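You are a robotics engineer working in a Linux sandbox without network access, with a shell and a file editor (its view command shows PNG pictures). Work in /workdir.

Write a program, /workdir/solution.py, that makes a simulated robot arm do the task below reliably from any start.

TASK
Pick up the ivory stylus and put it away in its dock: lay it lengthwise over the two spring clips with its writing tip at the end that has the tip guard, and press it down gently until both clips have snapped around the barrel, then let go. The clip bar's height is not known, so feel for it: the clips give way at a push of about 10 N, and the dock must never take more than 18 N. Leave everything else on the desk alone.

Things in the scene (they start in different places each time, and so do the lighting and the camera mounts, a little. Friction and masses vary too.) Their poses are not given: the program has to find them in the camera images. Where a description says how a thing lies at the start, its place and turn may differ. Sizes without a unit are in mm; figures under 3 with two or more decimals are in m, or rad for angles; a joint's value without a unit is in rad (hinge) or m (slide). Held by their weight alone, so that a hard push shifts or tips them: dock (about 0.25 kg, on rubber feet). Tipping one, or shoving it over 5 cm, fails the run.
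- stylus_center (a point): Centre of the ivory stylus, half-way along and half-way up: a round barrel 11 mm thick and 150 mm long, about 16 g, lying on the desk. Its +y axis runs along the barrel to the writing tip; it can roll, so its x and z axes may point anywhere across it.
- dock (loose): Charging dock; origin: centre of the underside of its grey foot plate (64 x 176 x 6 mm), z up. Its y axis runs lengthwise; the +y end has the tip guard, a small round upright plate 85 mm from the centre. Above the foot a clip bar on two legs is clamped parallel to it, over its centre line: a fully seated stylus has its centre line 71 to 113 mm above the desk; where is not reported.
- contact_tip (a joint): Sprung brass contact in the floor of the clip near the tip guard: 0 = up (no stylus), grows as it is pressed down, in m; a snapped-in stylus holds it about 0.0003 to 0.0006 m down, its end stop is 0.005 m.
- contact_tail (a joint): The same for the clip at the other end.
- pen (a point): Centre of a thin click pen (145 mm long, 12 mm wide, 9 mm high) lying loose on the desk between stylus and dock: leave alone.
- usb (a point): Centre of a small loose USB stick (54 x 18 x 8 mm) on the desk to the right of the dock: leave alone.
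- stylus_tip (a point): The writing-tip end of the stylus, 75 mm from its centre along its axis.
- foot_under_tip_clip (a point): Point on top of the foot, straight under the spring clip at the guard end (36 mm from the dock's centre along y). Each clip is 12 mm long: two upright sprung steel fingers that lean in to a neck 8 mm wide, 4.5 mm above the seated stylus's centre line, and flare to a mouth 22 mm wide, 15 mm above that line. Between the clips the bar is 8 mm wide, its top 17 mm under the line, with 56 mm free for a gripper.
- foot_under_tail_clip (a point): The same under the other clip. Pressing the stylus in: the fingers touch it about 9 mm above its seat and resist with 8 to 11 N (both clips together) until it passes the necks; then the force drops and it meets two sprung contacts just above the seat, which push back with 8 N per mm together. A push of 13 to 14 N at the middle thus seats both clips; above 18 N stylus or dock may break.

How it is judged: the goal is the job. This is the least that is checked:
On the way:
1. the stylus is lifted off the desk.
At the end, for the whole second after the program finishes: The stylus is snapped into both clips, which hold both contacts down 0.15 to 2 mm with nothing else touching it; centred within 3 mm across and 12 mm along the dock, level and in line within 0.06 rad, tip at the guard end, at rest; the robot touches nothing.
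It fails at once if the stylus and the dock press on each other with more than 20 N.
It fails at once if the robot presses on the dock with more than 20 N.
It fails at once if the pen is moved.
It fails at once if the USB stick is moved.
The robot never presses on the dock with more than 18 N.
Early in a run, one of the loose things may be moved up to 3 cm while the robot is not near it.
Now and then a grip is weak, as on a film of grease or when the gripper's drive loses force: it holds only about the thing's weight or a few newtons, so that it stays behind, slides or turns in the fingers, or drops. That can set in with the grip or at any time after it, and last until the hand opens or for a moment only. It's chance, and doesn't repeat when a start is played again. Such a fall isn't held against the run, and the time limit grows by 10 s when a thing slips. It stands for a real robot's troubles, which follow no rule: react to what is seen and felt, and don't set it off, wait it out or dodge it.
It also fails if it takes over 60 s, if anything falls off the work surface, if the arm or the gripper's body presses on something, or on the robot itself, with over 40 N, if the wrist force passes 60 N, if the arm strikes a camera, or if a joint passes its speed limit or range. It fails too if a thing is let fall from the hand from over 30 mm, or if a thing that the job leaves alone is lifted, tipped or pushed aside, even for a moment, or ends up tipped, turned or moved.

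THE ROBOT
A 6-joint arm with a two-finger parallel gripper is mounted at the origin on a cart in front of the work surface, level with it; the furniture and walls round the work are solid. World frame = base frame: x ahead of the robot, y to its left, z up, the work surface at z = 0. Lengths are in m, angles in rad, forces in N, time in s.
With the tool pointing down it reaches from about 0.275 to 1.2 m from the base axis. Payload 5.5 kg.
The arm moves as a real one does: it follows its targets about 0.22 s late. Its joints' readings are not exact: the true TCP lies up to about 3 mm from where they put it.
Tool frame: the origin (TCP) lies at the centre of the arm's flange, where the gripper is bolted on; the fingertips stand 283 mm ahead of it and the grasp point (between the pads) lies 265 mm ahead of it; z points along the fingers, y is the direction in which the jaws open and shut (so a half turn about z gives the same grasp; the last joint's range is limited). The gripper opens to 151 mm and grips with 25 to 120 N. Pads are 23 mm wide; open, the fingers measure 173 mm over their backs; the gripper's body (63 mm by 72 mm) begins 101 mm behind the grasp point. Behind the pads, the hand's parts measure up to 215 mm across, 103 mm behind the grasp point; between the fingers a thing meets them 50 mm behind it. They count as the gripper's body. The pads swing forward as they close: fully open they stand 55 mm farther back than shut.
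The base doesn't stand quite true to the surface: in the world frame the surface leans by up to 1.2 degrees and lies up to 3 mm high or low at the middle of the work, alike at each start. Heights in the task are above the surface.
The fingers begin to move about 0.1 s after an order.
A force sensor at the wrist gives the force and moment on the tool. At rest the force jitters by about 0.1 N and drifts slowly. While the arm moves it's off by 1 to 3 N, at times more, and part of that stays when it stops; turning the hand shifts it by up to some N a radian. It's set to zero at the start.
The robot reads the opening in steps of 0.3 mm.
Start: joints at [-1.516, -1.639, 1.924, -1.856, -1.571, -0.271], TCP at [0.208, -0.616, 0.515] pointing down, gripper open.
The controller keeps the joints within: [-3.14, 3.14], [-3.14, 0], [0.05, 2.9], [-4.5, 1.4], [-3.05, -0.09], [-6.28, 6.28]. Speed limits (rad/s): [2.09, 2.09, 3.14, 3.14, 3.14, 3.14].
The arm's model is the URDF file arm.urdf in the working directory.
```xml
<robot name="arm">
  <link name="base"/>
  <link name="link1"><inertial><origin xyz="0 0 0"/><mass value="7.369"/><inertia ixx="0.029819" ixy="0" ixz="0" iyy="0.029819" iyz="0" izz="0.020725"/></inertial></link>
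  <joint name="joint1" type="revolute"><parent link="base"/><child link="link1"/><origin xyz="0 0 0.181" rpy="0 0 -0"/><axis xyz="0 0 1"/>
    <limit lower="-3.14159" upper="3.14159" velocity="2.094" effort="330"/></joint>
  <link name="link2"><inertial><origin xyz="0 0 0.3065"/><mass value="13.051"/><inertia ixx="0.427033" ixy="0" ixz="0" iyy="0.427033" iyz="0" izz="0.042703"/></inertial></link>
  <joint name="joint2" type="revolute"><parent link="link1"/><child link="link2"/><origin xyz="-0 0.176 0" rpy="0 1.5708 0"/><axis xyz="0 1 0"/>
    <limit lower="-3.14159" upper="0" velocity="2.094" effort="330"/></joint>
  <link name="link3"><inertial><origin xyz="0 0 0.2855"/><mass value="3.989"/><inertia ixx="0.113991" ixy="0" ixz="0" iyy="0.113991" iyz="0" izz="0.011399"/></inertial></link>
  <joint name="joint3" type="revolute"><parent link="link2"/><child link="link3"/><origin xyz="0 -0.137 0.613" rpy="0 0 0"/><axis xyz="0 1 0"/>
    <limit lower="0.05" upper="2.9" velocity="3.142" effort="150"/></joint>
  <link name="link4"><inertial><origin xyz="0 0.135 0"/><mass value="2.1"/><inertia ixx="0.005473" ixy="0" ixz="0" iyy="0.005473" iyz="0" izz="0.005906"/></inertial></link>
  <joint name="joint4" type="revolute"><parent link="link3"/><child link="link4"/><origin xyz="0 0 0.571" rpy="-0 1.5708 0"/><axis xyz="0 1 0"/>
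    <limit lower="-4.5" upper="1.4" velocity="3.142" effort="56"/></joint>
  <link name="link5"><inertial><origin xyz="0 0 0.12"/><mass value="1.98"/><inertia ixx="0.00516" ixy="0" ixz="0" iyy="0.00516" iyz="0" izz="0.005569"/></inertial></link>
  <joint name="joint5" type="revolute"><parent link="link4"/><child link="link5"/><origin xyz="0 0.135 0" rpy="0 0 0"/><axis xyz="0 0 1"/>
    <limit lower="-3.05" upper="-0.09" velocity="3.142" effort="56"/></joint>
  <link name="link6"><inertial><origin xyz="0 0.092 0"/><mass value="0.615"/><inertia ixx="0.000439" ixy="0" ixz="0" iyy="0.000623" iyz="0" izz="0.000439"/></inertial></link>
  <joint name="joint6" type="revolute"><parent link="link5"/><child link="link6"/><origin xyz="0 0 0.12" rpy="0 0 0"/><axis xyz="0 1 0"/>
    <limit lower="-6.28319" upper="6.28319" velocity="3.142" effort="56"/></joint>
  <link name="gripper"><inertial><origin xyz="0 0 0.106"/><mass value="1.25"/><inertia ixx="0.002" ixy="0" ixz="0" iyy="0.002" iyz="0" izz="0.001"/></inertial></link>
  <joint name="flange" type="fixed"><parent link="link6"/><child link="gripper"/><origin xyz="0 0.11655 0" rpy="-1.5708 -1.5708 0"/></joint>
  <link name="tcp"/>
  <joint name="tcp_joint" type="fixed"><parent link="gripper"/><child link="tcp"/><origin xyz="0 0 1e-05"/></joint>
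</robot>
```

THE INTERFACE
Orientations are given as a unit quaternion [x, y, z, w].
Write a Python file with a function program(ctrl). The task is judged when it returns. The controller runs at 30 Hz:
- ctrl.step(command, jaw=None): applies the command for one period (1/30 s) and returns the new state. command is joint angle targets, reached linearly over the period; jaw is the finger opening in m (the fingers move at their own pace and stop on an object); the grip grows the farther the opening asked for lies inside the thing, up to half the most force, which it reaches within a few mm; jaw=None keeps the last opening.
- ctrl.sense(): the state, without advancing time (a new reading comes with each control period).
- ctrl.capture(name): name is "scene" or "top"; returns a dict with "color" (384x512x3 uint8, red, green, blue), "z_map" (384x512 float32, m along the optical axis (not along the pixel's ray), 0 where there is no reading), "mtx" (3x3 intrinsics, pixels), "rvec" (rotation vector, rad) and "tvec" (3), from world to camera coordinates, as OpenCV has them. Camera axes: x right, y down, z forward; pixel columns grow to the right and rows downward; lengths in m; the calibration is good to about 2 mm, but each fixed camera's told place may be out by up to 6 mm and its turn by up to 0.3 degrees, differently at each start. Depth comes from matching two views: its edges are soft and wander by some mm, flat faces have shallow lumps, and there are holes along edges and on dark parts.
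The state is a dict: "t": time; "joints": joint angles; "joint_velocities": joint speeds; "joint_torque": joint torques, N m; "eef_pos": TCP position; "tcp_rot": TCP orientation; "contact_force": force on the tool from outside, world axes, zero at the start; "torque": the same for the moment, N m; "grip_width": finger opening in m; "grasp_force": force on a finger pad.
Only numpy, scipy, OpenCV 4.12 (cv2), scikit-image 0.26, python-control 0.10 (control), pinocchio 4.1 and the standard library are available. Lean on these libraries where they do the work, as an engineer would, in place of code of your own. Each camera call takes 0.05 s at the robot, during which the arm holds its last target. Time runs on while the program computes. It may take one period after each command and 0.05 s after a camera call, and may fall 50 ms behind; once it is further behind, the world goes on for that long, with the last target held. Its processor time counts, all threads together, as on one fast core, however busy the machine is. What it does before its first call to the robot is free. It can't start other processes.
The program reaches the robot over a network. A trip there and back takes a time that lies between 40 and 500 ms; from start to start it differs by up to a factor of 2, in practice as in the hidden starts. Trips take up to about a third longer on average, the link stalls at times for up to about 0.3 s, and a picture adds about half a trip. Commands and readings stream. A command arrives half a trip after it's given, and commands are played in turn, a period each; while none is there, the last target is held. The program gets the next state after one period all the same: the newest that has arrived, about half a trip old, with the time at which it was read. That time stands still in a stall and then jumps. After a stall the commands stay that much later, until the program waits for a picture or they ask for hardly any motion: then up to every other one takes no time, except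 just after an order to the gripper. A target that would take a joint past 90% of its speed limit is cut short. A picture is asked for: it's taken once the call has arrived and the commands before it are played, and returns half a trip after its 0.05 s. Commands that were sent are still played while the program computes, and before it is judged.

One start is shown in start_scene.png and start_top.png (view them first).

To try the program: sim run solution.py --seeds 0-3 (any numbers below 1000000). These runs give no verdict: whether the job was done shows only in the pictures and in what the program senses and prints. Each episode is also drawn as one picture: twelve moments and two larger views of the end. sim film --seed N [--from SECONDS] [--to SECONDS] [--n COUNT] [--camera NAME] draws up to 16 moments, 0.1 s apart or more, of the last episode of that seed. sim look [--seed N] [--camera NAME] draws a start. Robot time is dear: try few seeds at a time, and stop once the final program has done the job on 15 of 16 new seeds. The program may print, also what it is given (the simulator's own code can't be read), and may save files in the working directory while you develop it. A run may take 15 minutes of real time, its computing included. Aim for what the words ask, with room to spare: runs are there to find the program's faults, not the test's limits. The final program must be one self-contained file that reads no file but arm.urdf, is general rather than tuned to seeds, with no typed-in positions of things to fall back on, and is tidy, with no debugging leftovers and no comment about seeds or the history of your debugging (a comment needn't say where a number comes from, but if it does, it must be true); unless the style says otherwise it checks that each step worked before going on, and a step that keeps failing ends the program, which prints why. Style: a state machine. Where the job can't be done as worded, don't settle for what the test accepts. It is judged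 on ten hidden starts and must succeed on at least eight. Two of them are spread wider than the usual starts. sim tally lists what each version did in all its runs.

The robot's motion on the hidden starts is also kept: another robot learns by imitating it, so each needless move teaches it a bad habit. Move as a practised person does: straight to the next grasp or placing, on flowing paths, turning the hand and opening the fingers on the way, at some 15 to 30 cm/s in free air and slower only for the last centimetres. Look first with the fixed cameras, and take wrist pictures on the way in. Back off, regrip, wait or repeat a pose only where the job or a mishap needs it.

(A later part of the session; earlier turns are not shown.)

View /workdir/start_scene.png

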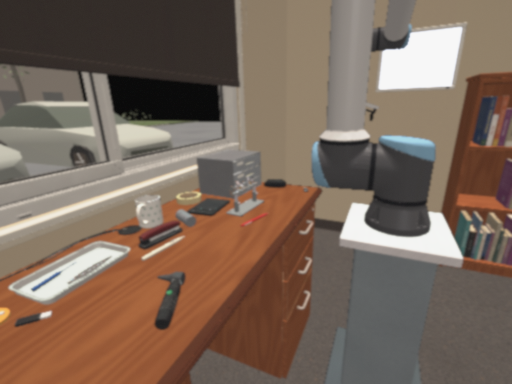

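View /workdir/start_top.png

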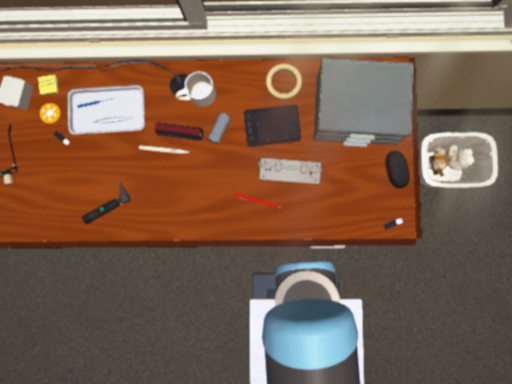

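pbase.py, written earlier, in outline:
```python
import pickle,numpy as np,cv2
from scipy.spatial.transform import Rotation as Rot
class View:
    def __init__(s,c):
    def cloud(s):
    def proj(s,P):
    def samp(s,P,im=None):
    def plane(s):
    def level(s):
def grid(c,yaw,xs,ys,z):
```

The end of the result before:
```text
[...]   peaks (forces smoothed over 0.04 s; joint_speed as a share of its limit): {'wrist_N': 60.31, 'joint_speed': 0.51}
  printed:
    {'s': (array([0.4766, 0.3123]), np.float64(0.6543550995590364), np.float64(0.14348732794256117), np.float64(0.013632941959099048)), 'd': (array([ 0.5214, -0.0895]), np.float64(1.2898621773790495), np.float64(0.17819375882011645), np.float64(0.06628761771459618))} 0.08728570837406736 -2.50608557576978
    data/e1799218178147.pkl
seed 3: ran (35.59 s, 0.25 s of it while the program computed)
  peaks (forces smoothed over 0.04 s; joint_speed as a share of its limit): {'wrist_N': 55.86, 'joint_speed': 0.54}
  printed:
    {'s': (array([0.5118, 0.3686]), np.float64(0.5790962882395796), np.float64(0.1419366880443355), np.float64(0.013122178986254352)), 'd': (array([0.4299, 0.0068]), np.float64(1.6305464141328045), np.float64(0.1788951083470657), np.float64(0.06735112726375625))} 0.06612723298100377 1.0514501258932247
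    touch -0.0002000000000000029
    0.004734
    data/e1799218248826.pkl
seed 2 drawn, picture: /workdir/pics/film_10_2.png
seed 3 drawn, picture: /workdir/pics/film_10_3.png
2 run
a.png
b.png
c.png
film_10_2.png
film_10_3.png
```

```bash
cd /workdir; mv data/e1799218178147.pkl data/e2.pkl; mv data/e1799218248826.pkl data/e3.pkl; cat > v3.py <<'E'
import pickle,numpy as np,cv2,sys
np.set_printoptions(precision=2,suppress=True,linewidth=160)
for f in sys.argv[1:]:
  d=pickle.load(open(f,'rb'));L=d['log']
  for i,s in enumerate(L):
    k={'desk':2,'press':5,'close':3}.get(s['ph'],8)
    if i%k==0:print(s['ph'],'%.2f'%s['t'],'z%.2f'%(s['x'][2]*1e3),(s['eef_pos']-s['cmd'])*1e3,'F',s['contact_force'],'M',s['torque'],'%.1f %.1f'%(s['grip_width']*1e3,s['grasp_force']))
E
python v3.py data/e2.pkl | tail -25;python v3.py data/e3.pkl
```

View /workdir/pics/film_10_3.png

```text
desk 10.46 z3.20 [ 0.   -0.02  1.59] F [-0.36  0.64  0.03] M [-0.01 -0.01  0.  ] 40.0 0.0
desk 10.53 z2.93 [ 0.   -0.02  1.59] F [-0.43  0.77 -0.29] M [-0.04 -0.02  0.  ] 40.0 0.0
desk 10.59 z2.67 [ 0.   -0.02  1.59] F [-0.42  0.6   0.15] M [-0.01 -0.02 -0.  ] 40.0 0.0
desk 10.66 z2.40 [ 0.   -0.02  1.59] F [-0.25  0.9  -0.16] M [-0.02  0.01  0.  ] 40.0 0.0
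desk 10.72 z2.13 [ 0.   -0.02  1.59] F [-0.21  0.98 -0.03] M [-0.03 -0.01 -0.02] 40.0 0.0
desk 10.79 z1.87 [ 0.   -0.02  1.59] F [-0.45  0.66  0.06] M [-0.03 -0.01  0.02] 40.0 0.0
desk 10.86 z1.60 [ 0.   -0.02  1.59] F [-0.5   0.76  0.19] M [-0.03 -0.01 -0.  ] 40.0 0.0
desk 10.93 z1.33 [ 0.   -0.02  1.59] F [-0.31  0.49  0.2 ] M [-0.03  0.01  0.  ] 40.0 0.0
desk 10.99 z1.07 [ 0.   -0.02  1.59] F [-0.02  0.58 -0.  ] M [-0.04 -0.02  0.02] 40.0 0.0
desk 11.06 z0.80 [ 0.   -0.02  1.59] F [-0.4   0.61  0.08] M [-0.03 -0.   -0.  ] 40.0 0.0
desk 11.12 z0.53 [ 0.   -0.02  1.59] F [-0.33  0.64  0.18] M [-0.04 -0.01 -0.  ] 40.0 0.0
desk 11.19 z0.27 [ 0.   -0.02  1.59] F [-0.32  0.58  0.18] M [-0.04 -0.01 -0.01] 40.0 0.0
desk 11.26 z-0.00 [ 0.   -0.02  1.59] F [-0.32  0.71  0.16] M [-0.02 -0.01 -0.01] 40.0 0.0
desk 11.32 z-0.27 [ 0.   -0.02  1.59] F [-0.54  0.62  0.12] M [-0.03  0.01  0.02] 40.0 0.0
desk 11.39 z-0.53 [ 0.   -0.02  1.59] F [-0.6   0.53  0.09] M [-0.05  0.01  0.  ] 40.0 0.0
desk 11.46 z-0.80 [ 0.   -0.02  1.59] F [-0.47  0.78  0.15] M [-0.03 -0.01  0.01] 40.0 0.0
desk 11.53 z-1.07 [ 0.   -0.02  1.59] F [-0.45  0.72  0.  ] M [-0.03 -0.    0.01] 40.0 0.0
desk 11.58 z-1.33 [ 0.   -0.02  1.62] F [-0.15  0.54 -0.26] M [-0.02 -0.03 -0.  ] 40.0 0.0
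desk 11.66 z-1.60 [ 0.   -0.02  1.59] F [-0.55  0.74  0.21] M [-0.02 -0.01  0.01] 40.0 0.0
desk 11.72 z-1.87 [ 0.   -0.02  1.59] F [-0.34  0.61  0.28] M [-0.04 -0.01  0.02] 40.0 0.0
desk 11.79 z-2.13 [ 0.01 -0.01  1.63] F [-3.35 -0.55  7.45] M [-0.4   1.3   0.09] 40.0 3.6
desk 11.86 z-2.13 [0.04 0.   1.55] F [-8.77 -3.12 18.43] M [-1.18  3.53  0.11] 40.0 9.2
desk 11.93 z-2.13 [0.05 0.02 1.5 ] F [-13.62  -5.19  28.18] M [-1.91  5.49  0.14] 40.0 14.0
desk 11.98 z-2.13 [0.06 0.03 1.44] F [-17.85  -6.89  36.59] M [-2.55  7.19  0.16] 40.0 18.2
desk 12.06 z-2.13 [0.06 0.05 1.39] F [-23.17  -9.21  46.78] M [-3.33  9.31  0.17] 40.0 23.4
go 0.76 z238.51 [-0. -0.  0.] F [ 0.1  -0.03 -0.13] M [-0.01 -0.01  0.  ] 150.7 0.0
go 1.02 z238.35 [-0.82 -2.61  0.12] F [-0.12 -0.13  0.2 ] M [-0.04 -0.03  0.02] 149.4 0.0
go 1.29 z237.55 [ -4.72 -15.05   0.72] F [-0.15 -0.35 -0.25] M [-0.05  0.    0.01] 112.8 0.0
go 1.56 z235.75 [-11.66 -37.23   1.8 ] F [-0.38 -0.94 -0.55] M [-0.12  0.02 -0.01] 64.4 0.0
go 1.82 z232.79 [-20.26 -64.84   3.12] F [-0.16 -0.77 -0.08] M [-0.12  0.02 -0.01] 40.0 0.0
go 2.09 z228.68 [-29.1  -93.71   4.78] F [-0.42 -0.84  0.22] M [-0.12  0.03 -0.02] 40.0 0.0
go 2.36 z223.55 [ -37.   -120.14    6.33] F [ 0.09  0.03 -0.36] M [-0.11  0.03  0.  ] 40.0 0.0
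go 2.62 z217.65 [ -43.01 -141.38    7.6 ] F [ 1.07 -0.51 -1.52] M [-0.1   0.04  0.  ] 40.0 0.0
go 2.89 z211.29 [ -46.5  -155.48    8.3 ] F [-1.09 -0.08 -0.74] M [-0.08  0.01  0.01] 40.0 0.0
go 3.16 z204.81 [ -47.3  -161.32    8.29] F [-1.19  0.39 -0.75] M [-0.05  0.    0.  ] 40.0 0.0
go 3.42 z198.57 [ -45.87 -158.67    7.77] F [-1.43  0.52  0.18] M [-0.02 -0.01 -0.01] 40.0 0.0
go 3.70 z192.93 [ -41.53 -144.4     7.23] F [ 0.24  0.37 -0.12] M [ 0.01 -0.01  0.01] 40.0 0.0
go 3.96 z188.16 [ -37.07 -128.46    6.81] F [-0.45 -0.4   0.34] M [ 0.04 -0.01 -0.  ] 40.0 0.0
go 4.22 z184.47 [ -29.87 -102.73    5.7 ] F [ 0.63  0.45 -0.21] M [ 0.04 -0.01 -0.  ] 40.0 0.0
go 4.49 z181.95 [-21.61 -73.51   4.14] F [-0.61  0.99 -0.03] M [ 0.05 -0.    0.  ] 40.0 0.0
go 4.76 z180.56 [-13.25 -44.56   2.48] F [-0.68  0.72 -0.69] M [ 0.06 -0.02 -0.  ] 40.0 0.0
go 5.03 z180.05 [ -6.03 -20.12   1.09] F [-0.06  0.11 -0.48] M [ 0.05 -0.01  0.02] 40.0 0.0
go 5.29 z179.65 [-1.52 -5.06  0.61] F [-0.5   0.06 -0.48] M [ 0.03 -0.01 -0.  ] 40.0 0.0
go 5.56 z152.72 [-0.15 -0.93 27.23] F [-0.55 -0.15 -0.14] M [-0.    0.01  0.01] 40.0 0.0
go 5.83 z91.27 [ 0.23 -0.86 76.7 ] F [-0.5  -0.1   0.87] M [-0.02  0.   -0.02] 40.0 0.0
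go 6.09 z52.50 [ 0.7  -0.55 67.9 ] F [-0.91 -0.36  0.11] M [-0.03  0.01  0.01] 40.0 0.0
go 6.36 z50.00 [ 0.39 -0.11 19.31] F [-0.66  0.5  -1.54] M [-0.03  0.01  0.  ] 40.0 0.0
go 6.62 z50.00 [ 0.02 -0.03  2.11] F [-0.77  0.16 -0.39] M [-0. -0. -0.] 40.0 0.0
go 7.57 z49.89 [-0.   -0.    0.11] F [-0.87 -0.14 -0.31] M [-0.02  0.01  0.  ] 40.0 0.0
go 7.83 z41.19 [ 0.01 -0.1   8.79] F [-0.86 -0.21 -0.13] M [-0.02  0.02  0.02] 40.0 0.0
go 8.11 z21.33 [ 0.07 -0.26 24.47] F [-0.59 -0.36  0.64] M [-0.03  0.01 -0.  ] 40.0 0.0
go 8.37 z8.81 [ 0.1  -0.22 21.97] F [-0.96 -0.54  0.28] M [-0.03 -0.    0.  ] 40.0 0.0
go 8.63 z8.00 [ 0.02 -0.08  6.28] F [-0.83  0.09 -0.69] M [-0.01  0.02  0.  ] 40.0 0.0
go 8.90 z8.00 [-0.01 -0.02  0.69] F [-0.78 -0.22 -0.4 ] M [-0.01  0.01 -0.  ] 40.0 0.0
go 9.17 z8.00 [-0.   -0.    0.06] F [-0.75 -0.1  -0.12] M [-0.03  0.    0.01] 40.0 0.0
desk 9.37 z7.73 [ 0.   -0.    0.28] F [-0.97 -0.06 -0.06] M [-0.03  0.01  0.  ] 40.0 0.0
desk 9.43 z7.47 [ 0.   -0.01  0.54] F [-0.84  0.02 -0.12] M [-0.02  0.01  0.01] 40.0 0.0
desk 9.50 z7.20 [ 0.   -0.01  0.8 ] F [-0.81 -0.22 -0.09] M [-0.02  0.   -0.02] 40.0 0.0
desk 9.57 z6.93 [ 0.   -0.01  1.06] F [-0.84 -0.19  0.09] M [-0.    0.01 -0.  ] 40.0 0.0
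desk 9.63 z6.67 [ 0.   -0.01  1.28] F [-0.96 -0.1  -0.05] M [-0.02  0.01 -0.01] 40.0 0.0
desk 9.70 z6.40 [ 0.01 -0.01  1.41] F [-1.16 -0.22 -0.12] M [-0.03  0.01  0.01] 40.0 0.0
desk 9.77 z6.13 [ 0.   -0.01  1.49] F [-0.67 -0.11  0.22] M [-0.02  0.01 -0.01] 40.0 0.0
desk 9.83 z5.87 [ 0.   -0.02  1.54] F [-0.84 -0.29 -0.07] M [-0.02  0.02  0.  ] 40.0 0.0
desk 9.90 z5.60 [ 0.   -0.02  1.56] F [-0.84 -0.21  0.11] M [-0.03  0.    0.01] 40.0 0.0
desk 9.97 z5.33 [ 0.   -0.02  1.58] F [-0.66 -0.4  -0.3 ] M [-0.02  0.01 -0.  ] 40.0 0.0
desk 10.03 z5.07 [ 0.   -0.02  1.58] F [-0.87  0.07 -0.23] M [-0.02  0.03 -0.01] 40.0 0.0
desk 10.10 z4.80 [ 0.   -0.02  1.59] F [-0.53  0.08  0.02] M [-0.01  0.03 -0.  ] 40.0 0.1
desk 10.17 z4.53 [ 0.   -0.01  1.59] F [-0.64 -0.08 -0.05] M [0.01 0.02 0.  ] 40.0 0.0
desk 10.23 z4.27 [ 0.   -0.01  1.6 ] F [-0.83 -0.38 -0.04] M [0.   0.03 0.  ] 40.0 0.0
desk 10.30 z4.00 [ 0.   -0.02  1.6 ] F [-0.92 -0.35  0.1 ] M [ 0.    0.01 -0.  ] 40.0 0.0
desk 10.37 z3.73 [ 0.   -0.02  1.59] F [-1.12 -0.01 -0.28] M [-0.    0.02 -0.01] 40.0 0.0
desk 10.43 z3.47 [ 0.   -0.01  1.6 ] F [-1.06 -0.01 -0.21] M [-0.01  0.02  0.01] 40.0 0.0
desk 10.50 z3.20 [ 0.   -0.01  1.59] F [-0.99 -0.09  0.31] M [ 0.    0.01 -0.01] 40.0 0.0
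desk 10.57 z2.93 [-0.   -0.01  1.59] F [-0.9   0.05 -0.1 ] M [-0.02  0.02 -0.01] 40.0 0.0
desk 10.63 z2.67 [ 0.   -0.02  1.59] F [-1.09  0.08 -0.14] M [-0.01  0.01  0.  ] 40.0 0.0
desk 10.70 z2.40 [ 0.   -0.02  1.6 ] F [-0.76 -0.21 -0.  ] M [0.   0.02 0.01] 40.0 0.0
desk 10.77 z2.13 [ 0.   -0.02  1.6 ] F [-0.78 -0.16 -0.15] M [0.   0.01 0.  ] 40.0 0.0
desk 10.83 z1.87 [ 0.   -0.01  1.59] F [-0.93  0.05 -0.02] M [-0.    0.01  0.01] 40.0 0.0
desk 10.90 z1.60 [ 0.   -0.02  1.59] F [-0.87 -0.38 -0.29] M [ 0.    0.03 -0.  ] 40.0 0.0
desk 10.97 z1.33 [ 0.   -0.02  1.59] F [-0.81 -0.09 -0.11] M [-0.    0.02  0.  ] 40.0 0.0
desk 11.03 z1.07 [ 0.   -0.01  1.59] F [-0.93 -0.06 -0.01] M [-0.01  0.02 -0.  ] 40.0 0.0
desk 11.10 z0.80 [ 0.   -0.02  1.59] F [-0.7  -0.17  0.05] M [0.   0.02 0.01] 40.0 0.0
desk 11.17 z0.53 [ 0.   -0.02  1.59] F [-0.73 -0.08 -0.08] M [ 0.01  0.03 -0.01] 40.0 0.0
desk 11.23 z0.27 [ 0.   -0.02  1.6 ] F [-0.88 -0.38  0.01] M [-0.02  0.03  0.01] 40.0 0.0
desk 11.30 z-0.00 [ 0.   -0.02  1.6 ] F [-0.85 -0.27 -0.32] M [-0.02  0.02 -0.  ] 40.0 0.0
desk 11.37 z-0.27 [ 0.   -0.02  1.59] F [-0.79  0.06  0.11] M [ 0.    0.03 -0.  ] 40.0 0.0
desk 11.43 z-0.53 [ 0.   -0.02  1.59] F [-0.78 -0.09 -0.12] M [-0.02  0.02 -0.01] 40.0 0.0
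desk 11.50 z-0.80 [ 0.   -0.01  1.6 ] F [-0.91  0.02 -0.28] M [-0.01  0.02  0.01] 40.0 0.0
desk 11.57 z-1.07 [ 0.   -0.01  1.59] F [-1.08 -0.04 -0.13] M [-0.01  0.02 -0.01] 40.0 0.0
desk 11.63 z-1.33 [ 0.   -0.02  1.6 ] F [-0.93 -0.14  0.01] M [-0.03  0.04 -0.  ] 40.0 0.0
desk 11.70 z-1.60 [ 0.   -0.02  1.59] F [-0.84 -0.27 -0.05] M [-0.01  0.02  0.  ] 40.0 0.0
desk 11.77 z-1.87 [ 0.   -0.02  1.59] F [-0.9  -0.35 -0.15] M [-0.01  0.02 -0.  ] 40.0 0.0
desk 11.83 z-2.00 [0.02 0.   1.58] F [-5.68 -2.77 10.42] M [-0.72  2.03  0.12] 40.0 5.3
desk 11.90 z-2.00 [0.03 0.02 1.52] F [-9.75 -4.88 18.71] M [-1.46  3.68  0.14] 40.0 9.5
desk 11.97 z-2.00 [0.02 0.03 1.47] F [-13.68  -6.87  26.78] M [-2.21  5.29  0.16] 40.0 13.5
desk 12.03 z-2.00 [0.02 0.05 1.42] F [-17.56  -8.84  34.73] M [-2.93  6.86  0.17] 40.0 17.5
desk 12.10 z-2.00 [0.01 0.06 1.38] F [-20.88 -10.46  41.24] M [-3.52  8.13  0.19] 40.0 20.7
desk 12.17 z-2.00 [0.   0.06 1.36] F [-22.4  -11.55  44.42] M [-3.85  8.86  0.19] 40.0 22.4
desk 12.23 z-2.00 [-0.01  0.07  1.35] F [-23.71 -12.04  46.66] M [-4.06  9.29  0.23] 40.0 23.4
desk 12.30 z-2.00 [-0.02  0.07  1.34] F [-24.19 -12.12  47.49] M [-4.15  9.53  0.21] 40.0 23.9
desk 12.37 z-2.00 [-0.02  0.07  1.34] F [-24.42 -12.43  48.22] M [-4.22  9.64  0.21] 40.0 24.2
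desk 12.43 z-2.00 [-0.02  0.07  1.34] F [-24.57 -12.32  48.28] M [-4.26  9.72  0.2 ] 40.0 24.4
desk 12.50 z-2.00 [-0.02  0.08  1.34] F [-24.73 -12.47  48.69] M [-4.28  9.76  0.21] 40.0 24.4
up 12.63 z-1.29 [-0.03  0.08  0.63] F [-24.86 -12.39  48.74] M [-4.3   9.76  0.21] 40.0 24.5
up 12.90 z3.46 [-0.04  0.13 -4.05] F [-19.64  -9.83  37.65] M [-3.38  7.75  0.18] 40.0 19.1
up 13.17 z3.80 [-0.01  0.02 -2.34] F [-0.88 -0.16 -0.06] M [-0.03  0.01  0.  ] 40.0 0.0
up 13.43 z3.80 [ 0.01  0.01 -0.26] F [-0.44 -0.25 -0.42] M [-0.01  0.01  0.01] 40.0 0.0
close 14.19 z3.80 [-0. -0. -0.] F [-0.75 -0.03 -0.29] M [-0.02  0.02  0.  ] 40.0 0.0
close 14.29 z3.80 [ 0. -0.  0.] F [-0.63 -0.15 -0.38] M [-0.04  0.01  0.02] 40.0 0.0
close 14.39 z3.80 [ 0. -0.  0.] F [-0.95 -0.16 -0.31] M [-0.02  0.02 -0.  ] 40.0 0.0
close 14.49 z3.80 [0.   0.   0.01] F [-0.67  0.2  -0.24] M [ 0.04  0.04 -0.01] 35.0 0.0
close 14.59 z3.80 [0. 0. 0.] F [-0.78  0.23 -0.27] M [ 0.    0.04 -0.01] 18.9 0.0
close 14.69 z3.80 [0.25 0.08 0.55] F [-6.42 -3.09 20.66] M [-1.1   2.15 -0.02] 4.7 60.9
close 14.79 z3.80 [0.34 0.12 0.72] F [-2.35 -0.77 10.52] M [-0.38  0.61 -0.  ] 4.7 60.2
close 14.89 z3.80 [0.34 0.11 0.72] F [-2.38 -0.71 10.58] M [-0.36  0.61 -0.02] 4.7 60.2
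close 14.99 z3.80 [0.34 0.11 0.72] F [-2.16 -1.   10.62] M [-0.38  0.6  -0.  ] 4.7 60.2
close 15.09 z3.80 [0.34 0.11 0.72] F [-2.05 -0.95 10.49] M [-0.37  0.63  0.  ] 4.7 60.2
close 15.19 z3.80 [0.34 0.11 0.72] F [-2.05 -0.94 10.53] M [-0.37  0.63  0.  ] 4.7 60.2
close 15.29 z3.80 [0.34 0.11 0.72] F [-2.13 -1.04 10.78] M [-0.36  0.62  0.01] 4.7 60.2
close 15.39 z3.80 [0.34 0.11 0.72] F [-2.23 -0.95 10.67] M [-0.38  0.61  0.  ] 4.7 60.2
close 15.49 z3.80 [0.34 0.11 0.72] F [-2.43 -1.08 10.38] M [-0.37  0.63 -0.01] 4.7 60.2
close 15.60 z3.80 [0.34 0.12 0.72] F [-2.23 -0.67 10.47] M [-0.36  0.62 -0.  ] 4.7 60.2
lift 16.34 z3.83 [0.34 0.11 0.69] F [-2.32 -0.96 10.44] M [-0.37  0.61  0.  ] 4.7 60.2
lift 16.61 z18.93 [  0.32   0.29 -14.4 ] F [-1.62 -0.56  9.42] M [-0.28  0.41 -0.  ] 4.7 60.1
lift 16.88 z69.30 [ -0.11   0.64 -59.08] F [-0.64  0.34 -1.86] M [-0.02  0.01  0.  ] 4.7 59.3
lift 17.14 z125.07 [  0.2    1.01 -80.84] F [-0.59  0.44 -2.07] M [-0.01  0.03  0.01] 4.7 59.3
lift 17.41 z149.26 [  0.61   0.82 -50.47] F [-0.55 -0.77 -0.35] M [-0.01 -0.01  0.  ] 4.7 59.3
lift 17.68 z150.00 [  0.34   0.28 -11.55] F [-0.52 -0.74  0.8 ] M [-0.02  0.02  0.02] 4.7 59.3
lift 17.94 z150.00 [ 0.05  0.04 -1.2 ] F [-0.7  -0.07 -0.23] M [-0.03  0.   -0.01] 4.7 59.3
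carry 18.86 z150.00 [ 0.38  1.65 -0.  ] F [-0.5  -0.14 -0.57] M [-0.04  0.02  0.01] 4.7 59.3
carry 19.12 z150.00 [ 3.96 16.93  0.18] F [-0.68  0.1  -0.41] M [ 0.02 -0.   -0.01] 4.7 59.3
carry 19.39 z150.00 [10.92 46.49  0.52] F [-0.41  0.09 -0.59] M [ 0.08 -0.01 -0.01] 4.7 59.3
carry 19.66 z150.00 [18.58 78.38  0.96] F [-0.49  0.59  0.3 ] M [ 0.09 -0.02 -0.  ] 4.7 59.3
carry 19.93 z150.00 [24.03 99.72  1.44] F [-1.54 -0.44  0.15] M [ 0.05 -0.02  0.02] 4.7 59.4
carry 20.19 z150.00 [ 25.49 104.02   1.65] F [-0.68 -0.43 -1.29] M [0.   0.01 0.  ] 4.7 59.4
carry 20.46 z150.00 [22.42 90.31  1.45] F [-0.6  -1.34 -0.29] M [-0.06  0.02  0.  ] 4.7 59.4
carry 20.73 z150.00 [15.7  62.67  0.98] F [-2.29 -0.68 -0.56] M [-0.12  0.03  0.  ] 4.7 59.4
carry 20.99 z150.00 [ 7.62 30.27  0.43] F [-1.09 -0.69 -0.14] M [-0.14  0.04  0.02] 4.7 59.4
carry 21.26 z149.22 [1.89 7.38 0.88] F [-0.95 -0.67 -0.45] M [-0.1   0.03 -0.01] 4.7 59.4
carry 21.52 z129.36 [ 0.25  0.62 20.46] F [-0.61 -0.82 -0.26] M [-0.05  0.    0.01] 4.7 59.4
carry 21.79 z104.28 [ 0.17 -0.37 35.56] F [-0.58 -0.53  0.34] M [-0.03  0.01  0.01] 4.7 59.4
carry 22.06 z101.13 [ 0.14 -0.21 14.08] F [-0.55 -0.4  -1.19] M [-0.04 -0.02  0.01] 4.7 59.4
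carry 22.32 z101.13 [-0.01 -0.02  1.73] F [-0.82 -0.26 -0.35] M [-0.04  0.01 -0.  ] 4.7 59.4
carry 23.24 z101.10 [-0.01  0.    0.01] F [-0.74 -0.47 -0.39] M [-0.04  0.01  0.02] 4.7 59.4
carry 23.51 z93.63 [ 0.   -0.08  7.47] F [-0.72 -0.67 -0.26] M [-0.04  0.   -0.  ] 4.7 59.4
carry 23.77 z86.15 [ 0.05 -0.15 11.36] F [-0.62 -0.65  0.16] M [-0.03  0.01  0.01] 4.7 59.4
carry 24.04 z86.13 [-0.01 -0.03  2.68] F [-0.38 -0.39 -0.37] M [-0.02  0.   -0.01] 4.7 59.4
carry 24.31 z86.13 [-0.01  0.    0.25] F [-0.77 -0.68 -0.51] M [-0.03  0.01 -0.  ] 4.7 59.4
carry 24.57 z86.13 [-0.01  0.    0.01] F [-0.91 -0.43 -0.34] M [-0.03  0.    0.02] 4.7 59.4
press 24.71 z85.83 [-0.01 -0.    0.29] F [-0.7  -0.48 -0.27] M [-0.04 -0.   -0.01] 4.7 59.4
press 24.88 z85.33 [-0.01 -0.01  0.78] F [-0.75 -0.28 -0.26] M [-0.03  0.02  0.  ] 4.7 59.4
press 25.04 z84.83 [-0.   -0.01  1.08] F [-0.76 -0.19 -0.15] M [-0.02  0.01 -0.01] 4.7 59.4
press 25.21 z84.33 [-0.01 -0.01  1.16] F [-0.79 -0.66 -0.1 ] M [-0.05  0.01  0.01] 4.7 59.4
press 25.38 z83.83 [-0.01 -0.01  1.17] F [-0.64 -0.5  -0.32] M [-0.04 -0.    0.01] 4.7 59.4
press 25.54 z83.33 [ 0.05 -0.03  1.29] F [ 0.01 -0.44  1.19] M [ 0.03 -0.26 -0.01] 4.7 59.5
press 25.71 z82.83 [ 0.14 -0.06  1.46] F [ 0.63 -0.45  2.46] M [ 0.08 -0.56 -0.01] 4.7 59.6
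press 25.88 z82.33 [ 0.23 -0.09  1.62] F [ 1.45 -0.14  3.61] M [ 0.14 -0.9  -0.03] 4.7 59.6
press 26.04 z81.83 [ 0.3  -0.11  1.76] F [ 2.27 -0.34  3.9 ] M [ 0.1  -1.15 -0.02] 4.7 59.7
press 26.21 z81.33 [ 0.34 -0.12  1.82] F [2.71 0.   5.05] M [ 0.2  -1.3  -0.05] 4.7 59.8
press 26.38 z80.83 [ 0.4  -0.14  1.95] F [ 3.06 -0.09  6.2 ] M [ 0.2  -1.39 -0.07] 4.7 59.9
press 26.54 z80.33 [ 0.43 -0.16  2.03] F [1.97 0.11 7.86] M [ 0.16 -1.03 -0.05] 4.7 60.0
press 26.71 z79.83 [ 0.43 -0.17  2.05] F [ 1.75 -0.32  8.13] M [ 0.1  -0.83 -0.05] 4.7 60.0
press 26.88 z79.33 [ 0.42 -0.17  2.03] F [ 1.57 -0.43  7.89] M [ 0.04 -0.87 -0.01] 4.7 60.0
press 27.04 z78.83 [ 0.4  -0.17  2.  ] F [ 1.8  -0.73  7.11] M [ 0.   -0.92 -0.03] 4.7 60.0
press 27.21 z78.33 [ 0.38 -0.16  1.94] F [ 1.91 -0.68  6.03] M [-0.02 -1.01 -0.04] 4.7 59.9
press 27.38 z77.83 [ 0.36 -0.15  1.88] F [ 2.27 -0.9   4.97] M [-0.04 -1.15 -0.05] 4.7 59.8
press 27.54 z77.33 [ 0.33 -0.13  1.8 ] F [ 2.15 -0.73  3.27] M [-0.06 -1.17 -0.03] 4.7 59.7
press 27.71 z76.83 [ 0.25 -0.11  1.66] F [ 1.89 -1.09  2.02] M [-0.12 -1.01 -0.03] 4.7 59.6
press 27.88 z76.33 [ 0.17 -0.08  1.49] F [ 1.4  -1.18  0.43] M [-0.15 -0.78 -0.04] 4.7 59.5
press 28.04 z75.83 [ 0.09 -0.05  1.33] F [ 0.65 -0.79 -0.65] M [-0.14 -0.63 -0.03] 4.7 59.3
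press 28.21 z75.33 [ 0.03 -0.02  1.21] F [ 0.55 -1.09 -1.71] M [-0.13 -0.48 -0.01] 4.7 59.3
press 28.38 z74.83 [-0.01 -0.    1.13] F [ 0.29 -0.8  -2.15] M [-0.09 -0.42 -0.02] 4.7 59.2
press 28.54 z74.33 [-0.01  0.    1.13] F [ 0.84 -0.57 -1.72] M [-0.   -0.51 -0.  ] 4.7 59.3
press 28.71 z73.83 [ 0.07 -0.02  1.28] F [1.11 0.19 0.04] M [ 0.23 -0.72 -0.05] 4.7 59.4
press 28.88 z73.33 [ 0.16 -0.04  1.46] F [1.85 0.52 1.76] M [ 0.42 -0.99 -0.04] 4.7 59.6
press 29.04 z72.83 [ 0.25 -0.06  1.62] F [2.35 0.86 3.49] M [ 0.52 -1.19 -0.04] 4.7 59.7
press 29.21 z72.33 [ 0.33 -0.08  1.77] F [2.61 1.03 4.55] M [ 0.56 -1.42 -0.04] 4.7 59.8
press 29.38 z71.83 [ 0.38 -0.11  1.88] F [1.7  0.79 7.2 ] M [ 0.58 -0.93 -0.07] 4.7 60.0
press 29.54 z71.33 [ 0.4  -0.12  1.99] F [ 0.13  1.32 10.41] M [ 0.79 -0.32 -0.02] 4.7 60.2
press 29.71 z71.13 [ 0.43 -0.12  1.79] F [-0.84  1.81 13.17] M [ 1.02  0.15 -0.03] 4.7 60.4
press 29.88 z71.13 [ 0.46 -0.12  1.39] F [-2.07  2.32 15.82] M [ 1.21  0.64 -0.02] 4.7 60.6
press 30.04 z71.13 [ 0.48 -0.12  1.16] F [-2.76  2.53 17.3 ] M [1.32 0.94 0.02] 4.7 60.8
press 30.21 z71.13 [ 0.48 -0.12  1.11] F [-3.13  2.55 17.75] M [1.36 1.03 0.01] 4.7 60.8
open 31.10 z71.13 [ 0.48 -0.12  1.09] F [-3.34  2.58 17.8 ] M [ 1.37  1.05 -0.  ] 4.7 60.8
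open 31.37 z71.13 [ 0.12 -0.04  0.32] F [-0.93 -0.4  -0.6 ] M [-0.02  0.05  0.02] 21.6 0.0
open 31.63 z71.13 [-0.  0.  0.] F [-0.55 -0.32 -0.2 ] M [-0.04 -0.    0.01] 35.0 0.0
open 31.90 z71.13 [-0.  0.  0.] F [-0.66 -0.46 -0.  ] M [-0.03 -0.01  0.02] 35.0 0.0
open 32.17 z75.18 [-0.    0.05 -4.05] F [-0.69 -0.64 -0.06] M [-0.03  0.   -0.  ] 35.0 0.0
open 32.43 z101.77 [ -0.06   0.34 -29.38] F [-0.78 -0.63 -0.67] M [-0.04 -0.    0.02] 35.0 0.0
open 32.70 z132.60 [  0.03   0.47 -44.27] F [-0.07 -0.53 -0.2 ] M [-0.03 -0.01  0.  ] 35.0 0.0
open 32.97 z141.13 [  0.25   0.15 -22.69] F [-0.71 -1.4  -0.02] M [-0.03 -0.02  0.01] 35.0 0.0
open 33.23 z141.13 [ 0.13 -0.01 -3.75] F [-0.66 -0.76  0.29] M [-0.04  0.01 -0.  ] 35.0 0.0
```

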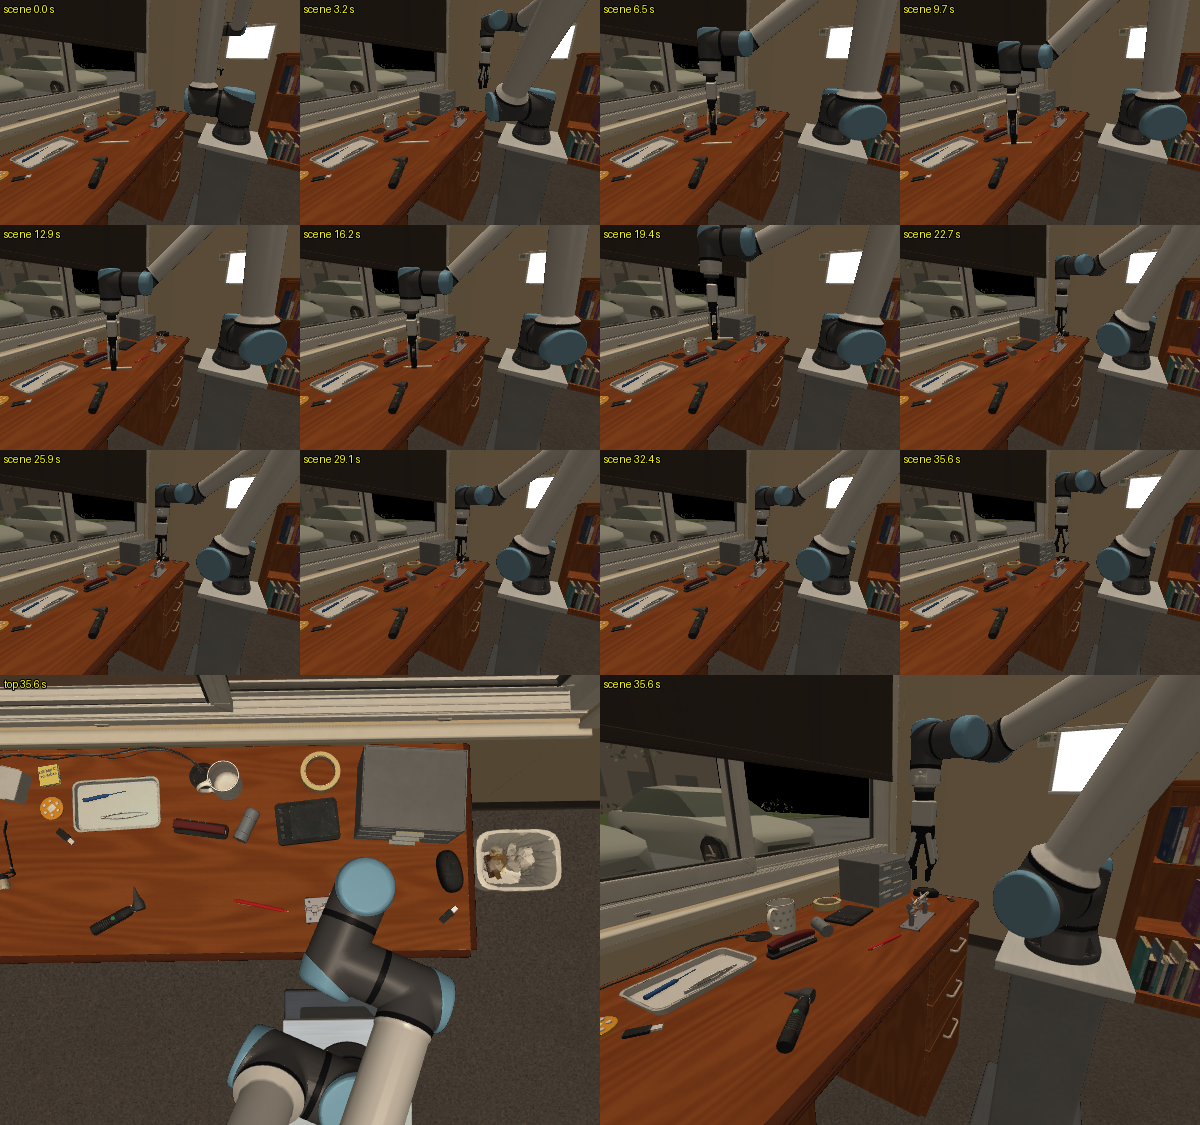

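```bash
cd /workdir; cat > v4.py <<'E'
from pbase import *
rows=[];rows2=[]
for f,names in (('e3',['pre','down','grip','lift','hover','end']),('e2',['pre'])):
  d=pickle.load(open(f'data/{f}.pkl','rb'))['pics']
  for n in names:
    s=d[n,'s'];R=Rot.from_quat(s['tcp_rot']).as_matrix();p=s['eef_pos']+R[:,2]*.283;r=[]
    for c in('top','scene'):
        v=View(d[n,c]);u,w=v.proj(p).astype(int);w-=(20 if c=='scene' else 0);sl=np.s_[w-45:w+45,u-45:u+45]
        im=cv2.resize(v.rgb[sl][...,::-1].astype('u1'),None,fx=5,fy=5,interpolation=cv2.INTER_CUBIC)
        q=(v.proj(p)-[u-45,w-45]+.5)*5;cv2.circle(im,tuple(q.astype(int)),3,(0,255,0),-1);r.append(im)
        if c=='scene':
            z0=((p-v.C)@v.R.T)[2];z=cv2.applyColorMap((np.clip((v.z[sl]-z0)/.16+.5,0,1)*255).astype('u1'),cv2.COLORMAP_TURBO);z[v.z[sl]==0]=255
            r.append(cv2.resize(z,None,fx=5,fy=5,interpolation=0))
    rows.append(np.hstack(r))
cv2.imwrite('pics/a.png',np.vstack(rows[:3]+rows[6:]));cv2.imwrite('pics/b.png',np.vstack(rows[3:6]))
E
python v4.py
```

View /workdir/pics/a.png

View /workdir/pics/b.png

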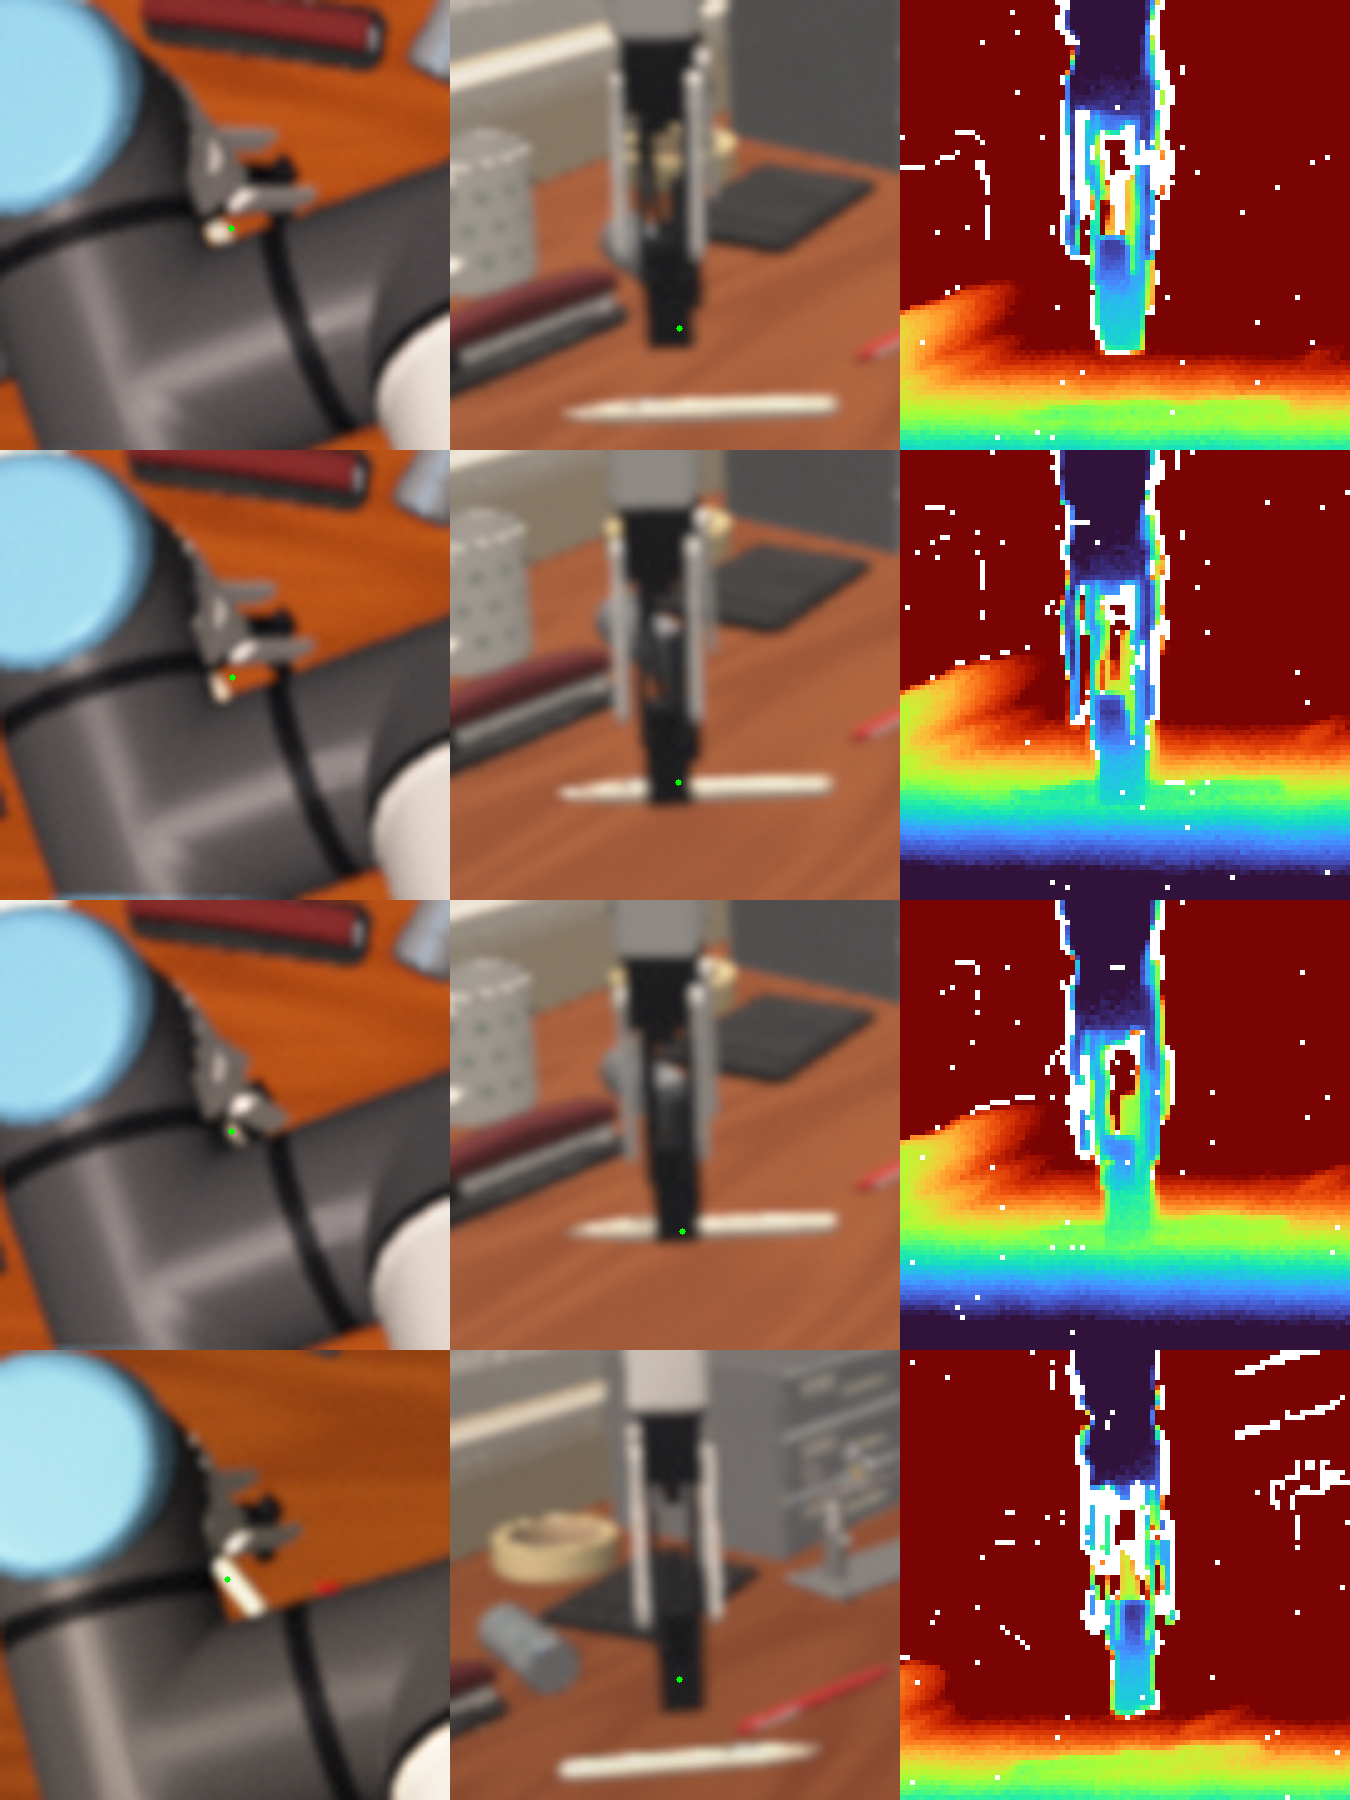

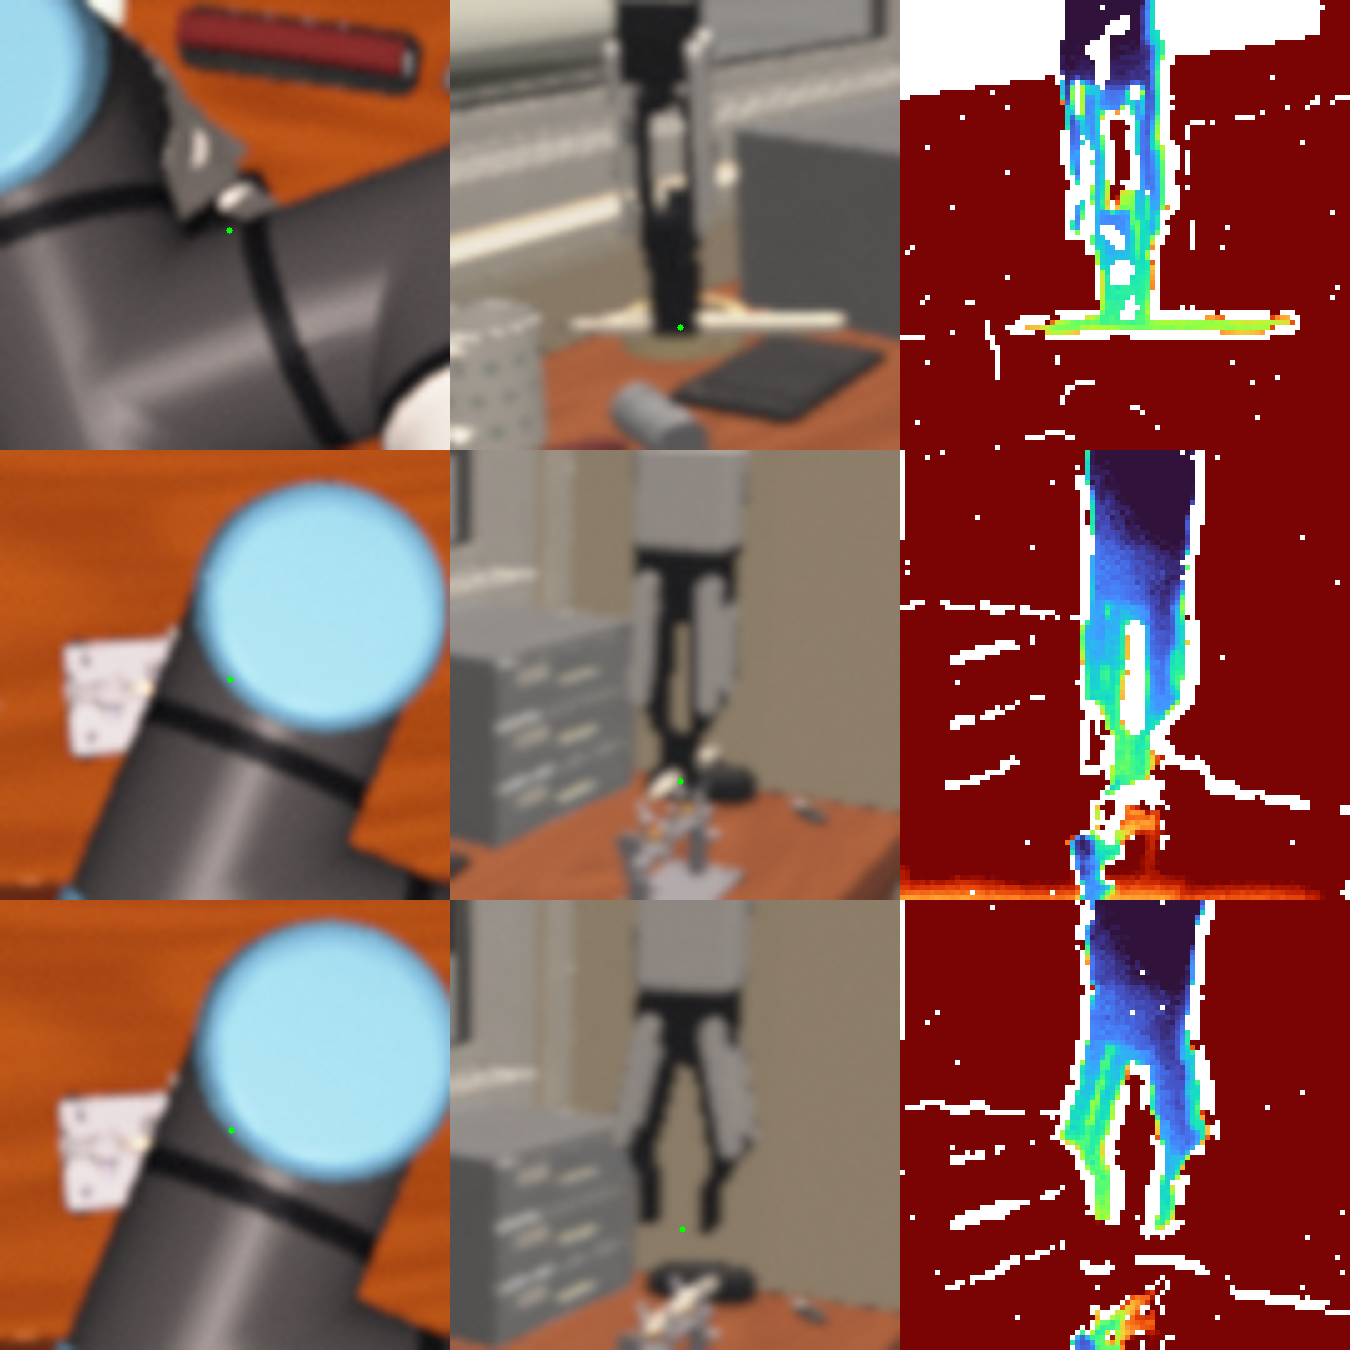

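```bash
cd /workdir; cat > v5.py <<'E'
from pbase import *
N=np.array([.001,-.0115,1]);N/=np.linalg.norm(N);Q=Rot.align_vectors([N],[[0,0,1]])[0].as_matrix()
for f in ('e3','e2'):
  d=pickle.load(open(f'data/{f}.pkl','rb'))['pics']
  v0=View(d['start','top']);print(v0.level())
  for n in [k[0] for k in d if k[1]=='s'][1:]:
    s=d[n,'s'];R=Q.T@Rot.from_quat(s['tcp_rot']).as_matrix();p=Q.T@(s['eef_pos']-[.48,.15,.0022])+[.48,.15,0]
    v=View(d[n,'top']);co=v.plane();v.R,v.C=v0.R,v0.C
    c=p-R[:,2]*.17;uv=v.proj(c);b=v.rgb[...,2]-v.rgb[...,0]
    k,l=cv2.connectedComponents((b>25).astype('u1'));m=l==l[int(uv[1]),int(uv[0])]
    P=v.cloud();inner=cv2.erode(m.astype('u1'),np.ones((17,17)))>0;z=np.nanmedian(P[inner][:,2])
    yy,xx=np.nonzero(m);ray=np.array([xx.mean(),yy.mean(),1])@np.linalg.inv(v.K).T@v.R;X=v.C+ray*(z-.008-v.C[2])/ray[2]
    print(n,co,'ht %.1f sd %.1f'%((z-p[2])*1e3,np.nanstd(P[inner][:,2])*1e3),'dxy',(X-c)[:2]*1e3,'r',np.sqrt(m.sum()/np.pi)/488.5*((X-v.C)@v.R.T)[2])
for i in range(8):
    d=pickle.load(open(f'data/s{i}.pkl','rb'));r=[]
    for k in range(3):
        v=View(d['top',k]);v.level();P=v.cloud().reshape(-1,3)
        m=(abs(P[:,0]-.13)<.03)&(abs(P[:,1]-.0)<.03)&(P[:,2]>.6);r.append(np.percentile(P[m,2],70))
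    v=View(d['scene',0]);v.level();P=v.cloud().reshape(-1,3);m=(abs(P[:,0])<.1)&(abs(P[:,1]-.13)<.02)&(abs(P[:,2])<.015)
    print(np.array(r)*1e3,np.median(P[m,2])*1e3)
E
python v5.py; sim look --seed 20; sim look --seed 21 --camera top; sim tally
```

```text
[-0.0027  0.0074  0.0057]
pre [-0.0032  0.008   0.0055] ht 168.3 sd 1.9 dxy [-4.6501 -7.5519] r 0.044635041857852706
down [-0.0036  0.0083  0.0054] ht 168.1 sd 2.0 dxy [-4.7786 -7.413 ] r 0.04461542880037663
grip [-0.0028  0.0075  0.0055] ht 168.4 sd 1.9 dxy [-4.8346 -7.4842] r 0.04470256091278281
lift [-0.0035  0.0086  0.0055] ht 167.8 sd 1.7 dxy [-4.5787 -7.4021] r 0.04468449037250668
hover [-0.0039  0.0078  0.0055] ht 168.1 sd 2.0 dxy [-3.3939 -2.3359] r 0.044670650807524644
pressed [-0.0038  0.0075  0.0057] ht 168.1 sd 1.9 dxy [-3.3439 -2.3727] r 0.044712546918985005
end [-0.0034  0.0075  0.0057] ht 167.8 sd 1.9 dxy [-3.3872 -2.3583] r 0.0446449528856084
[0.0007 0.0133 0.0069]
pre [0.0011 0.0134 0.0069] ht 168.0 sd 2.0 dxy [1.0557 0.903 ] r 0.04437252019229682
picture: /workdir/pics/look_1.png
picture: /workdir/pics/look_2.png
version 1, grab.py: 8 runs, on seeds 0-7; peak wrist force 0 N, highest fall 0 mm, largest shift of a thing to be left alone 0 mm
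version 2, ex1.py: 2 runs, on seeds 2-3; peak wrist force 60 N, highest fall 0 mm, largest shift of a thing to be left alone 0 mm
The program as it stands hasn't run.
Traceback (most recent call last):
  File "/workdir/v5.py", line 18, in <module>
    m=(abs(P[:,0]-.13)<.03)&(abs(P[:,1]-.0)<.03)&(P[:,2]>.6);r.append(np.percentile(P[m,2],70))
                                                                      ~~~~~~~~~~~~~^^^^^^^^^^^
IndexError: index -1 is out of bounds for axis 0 with size 0
```

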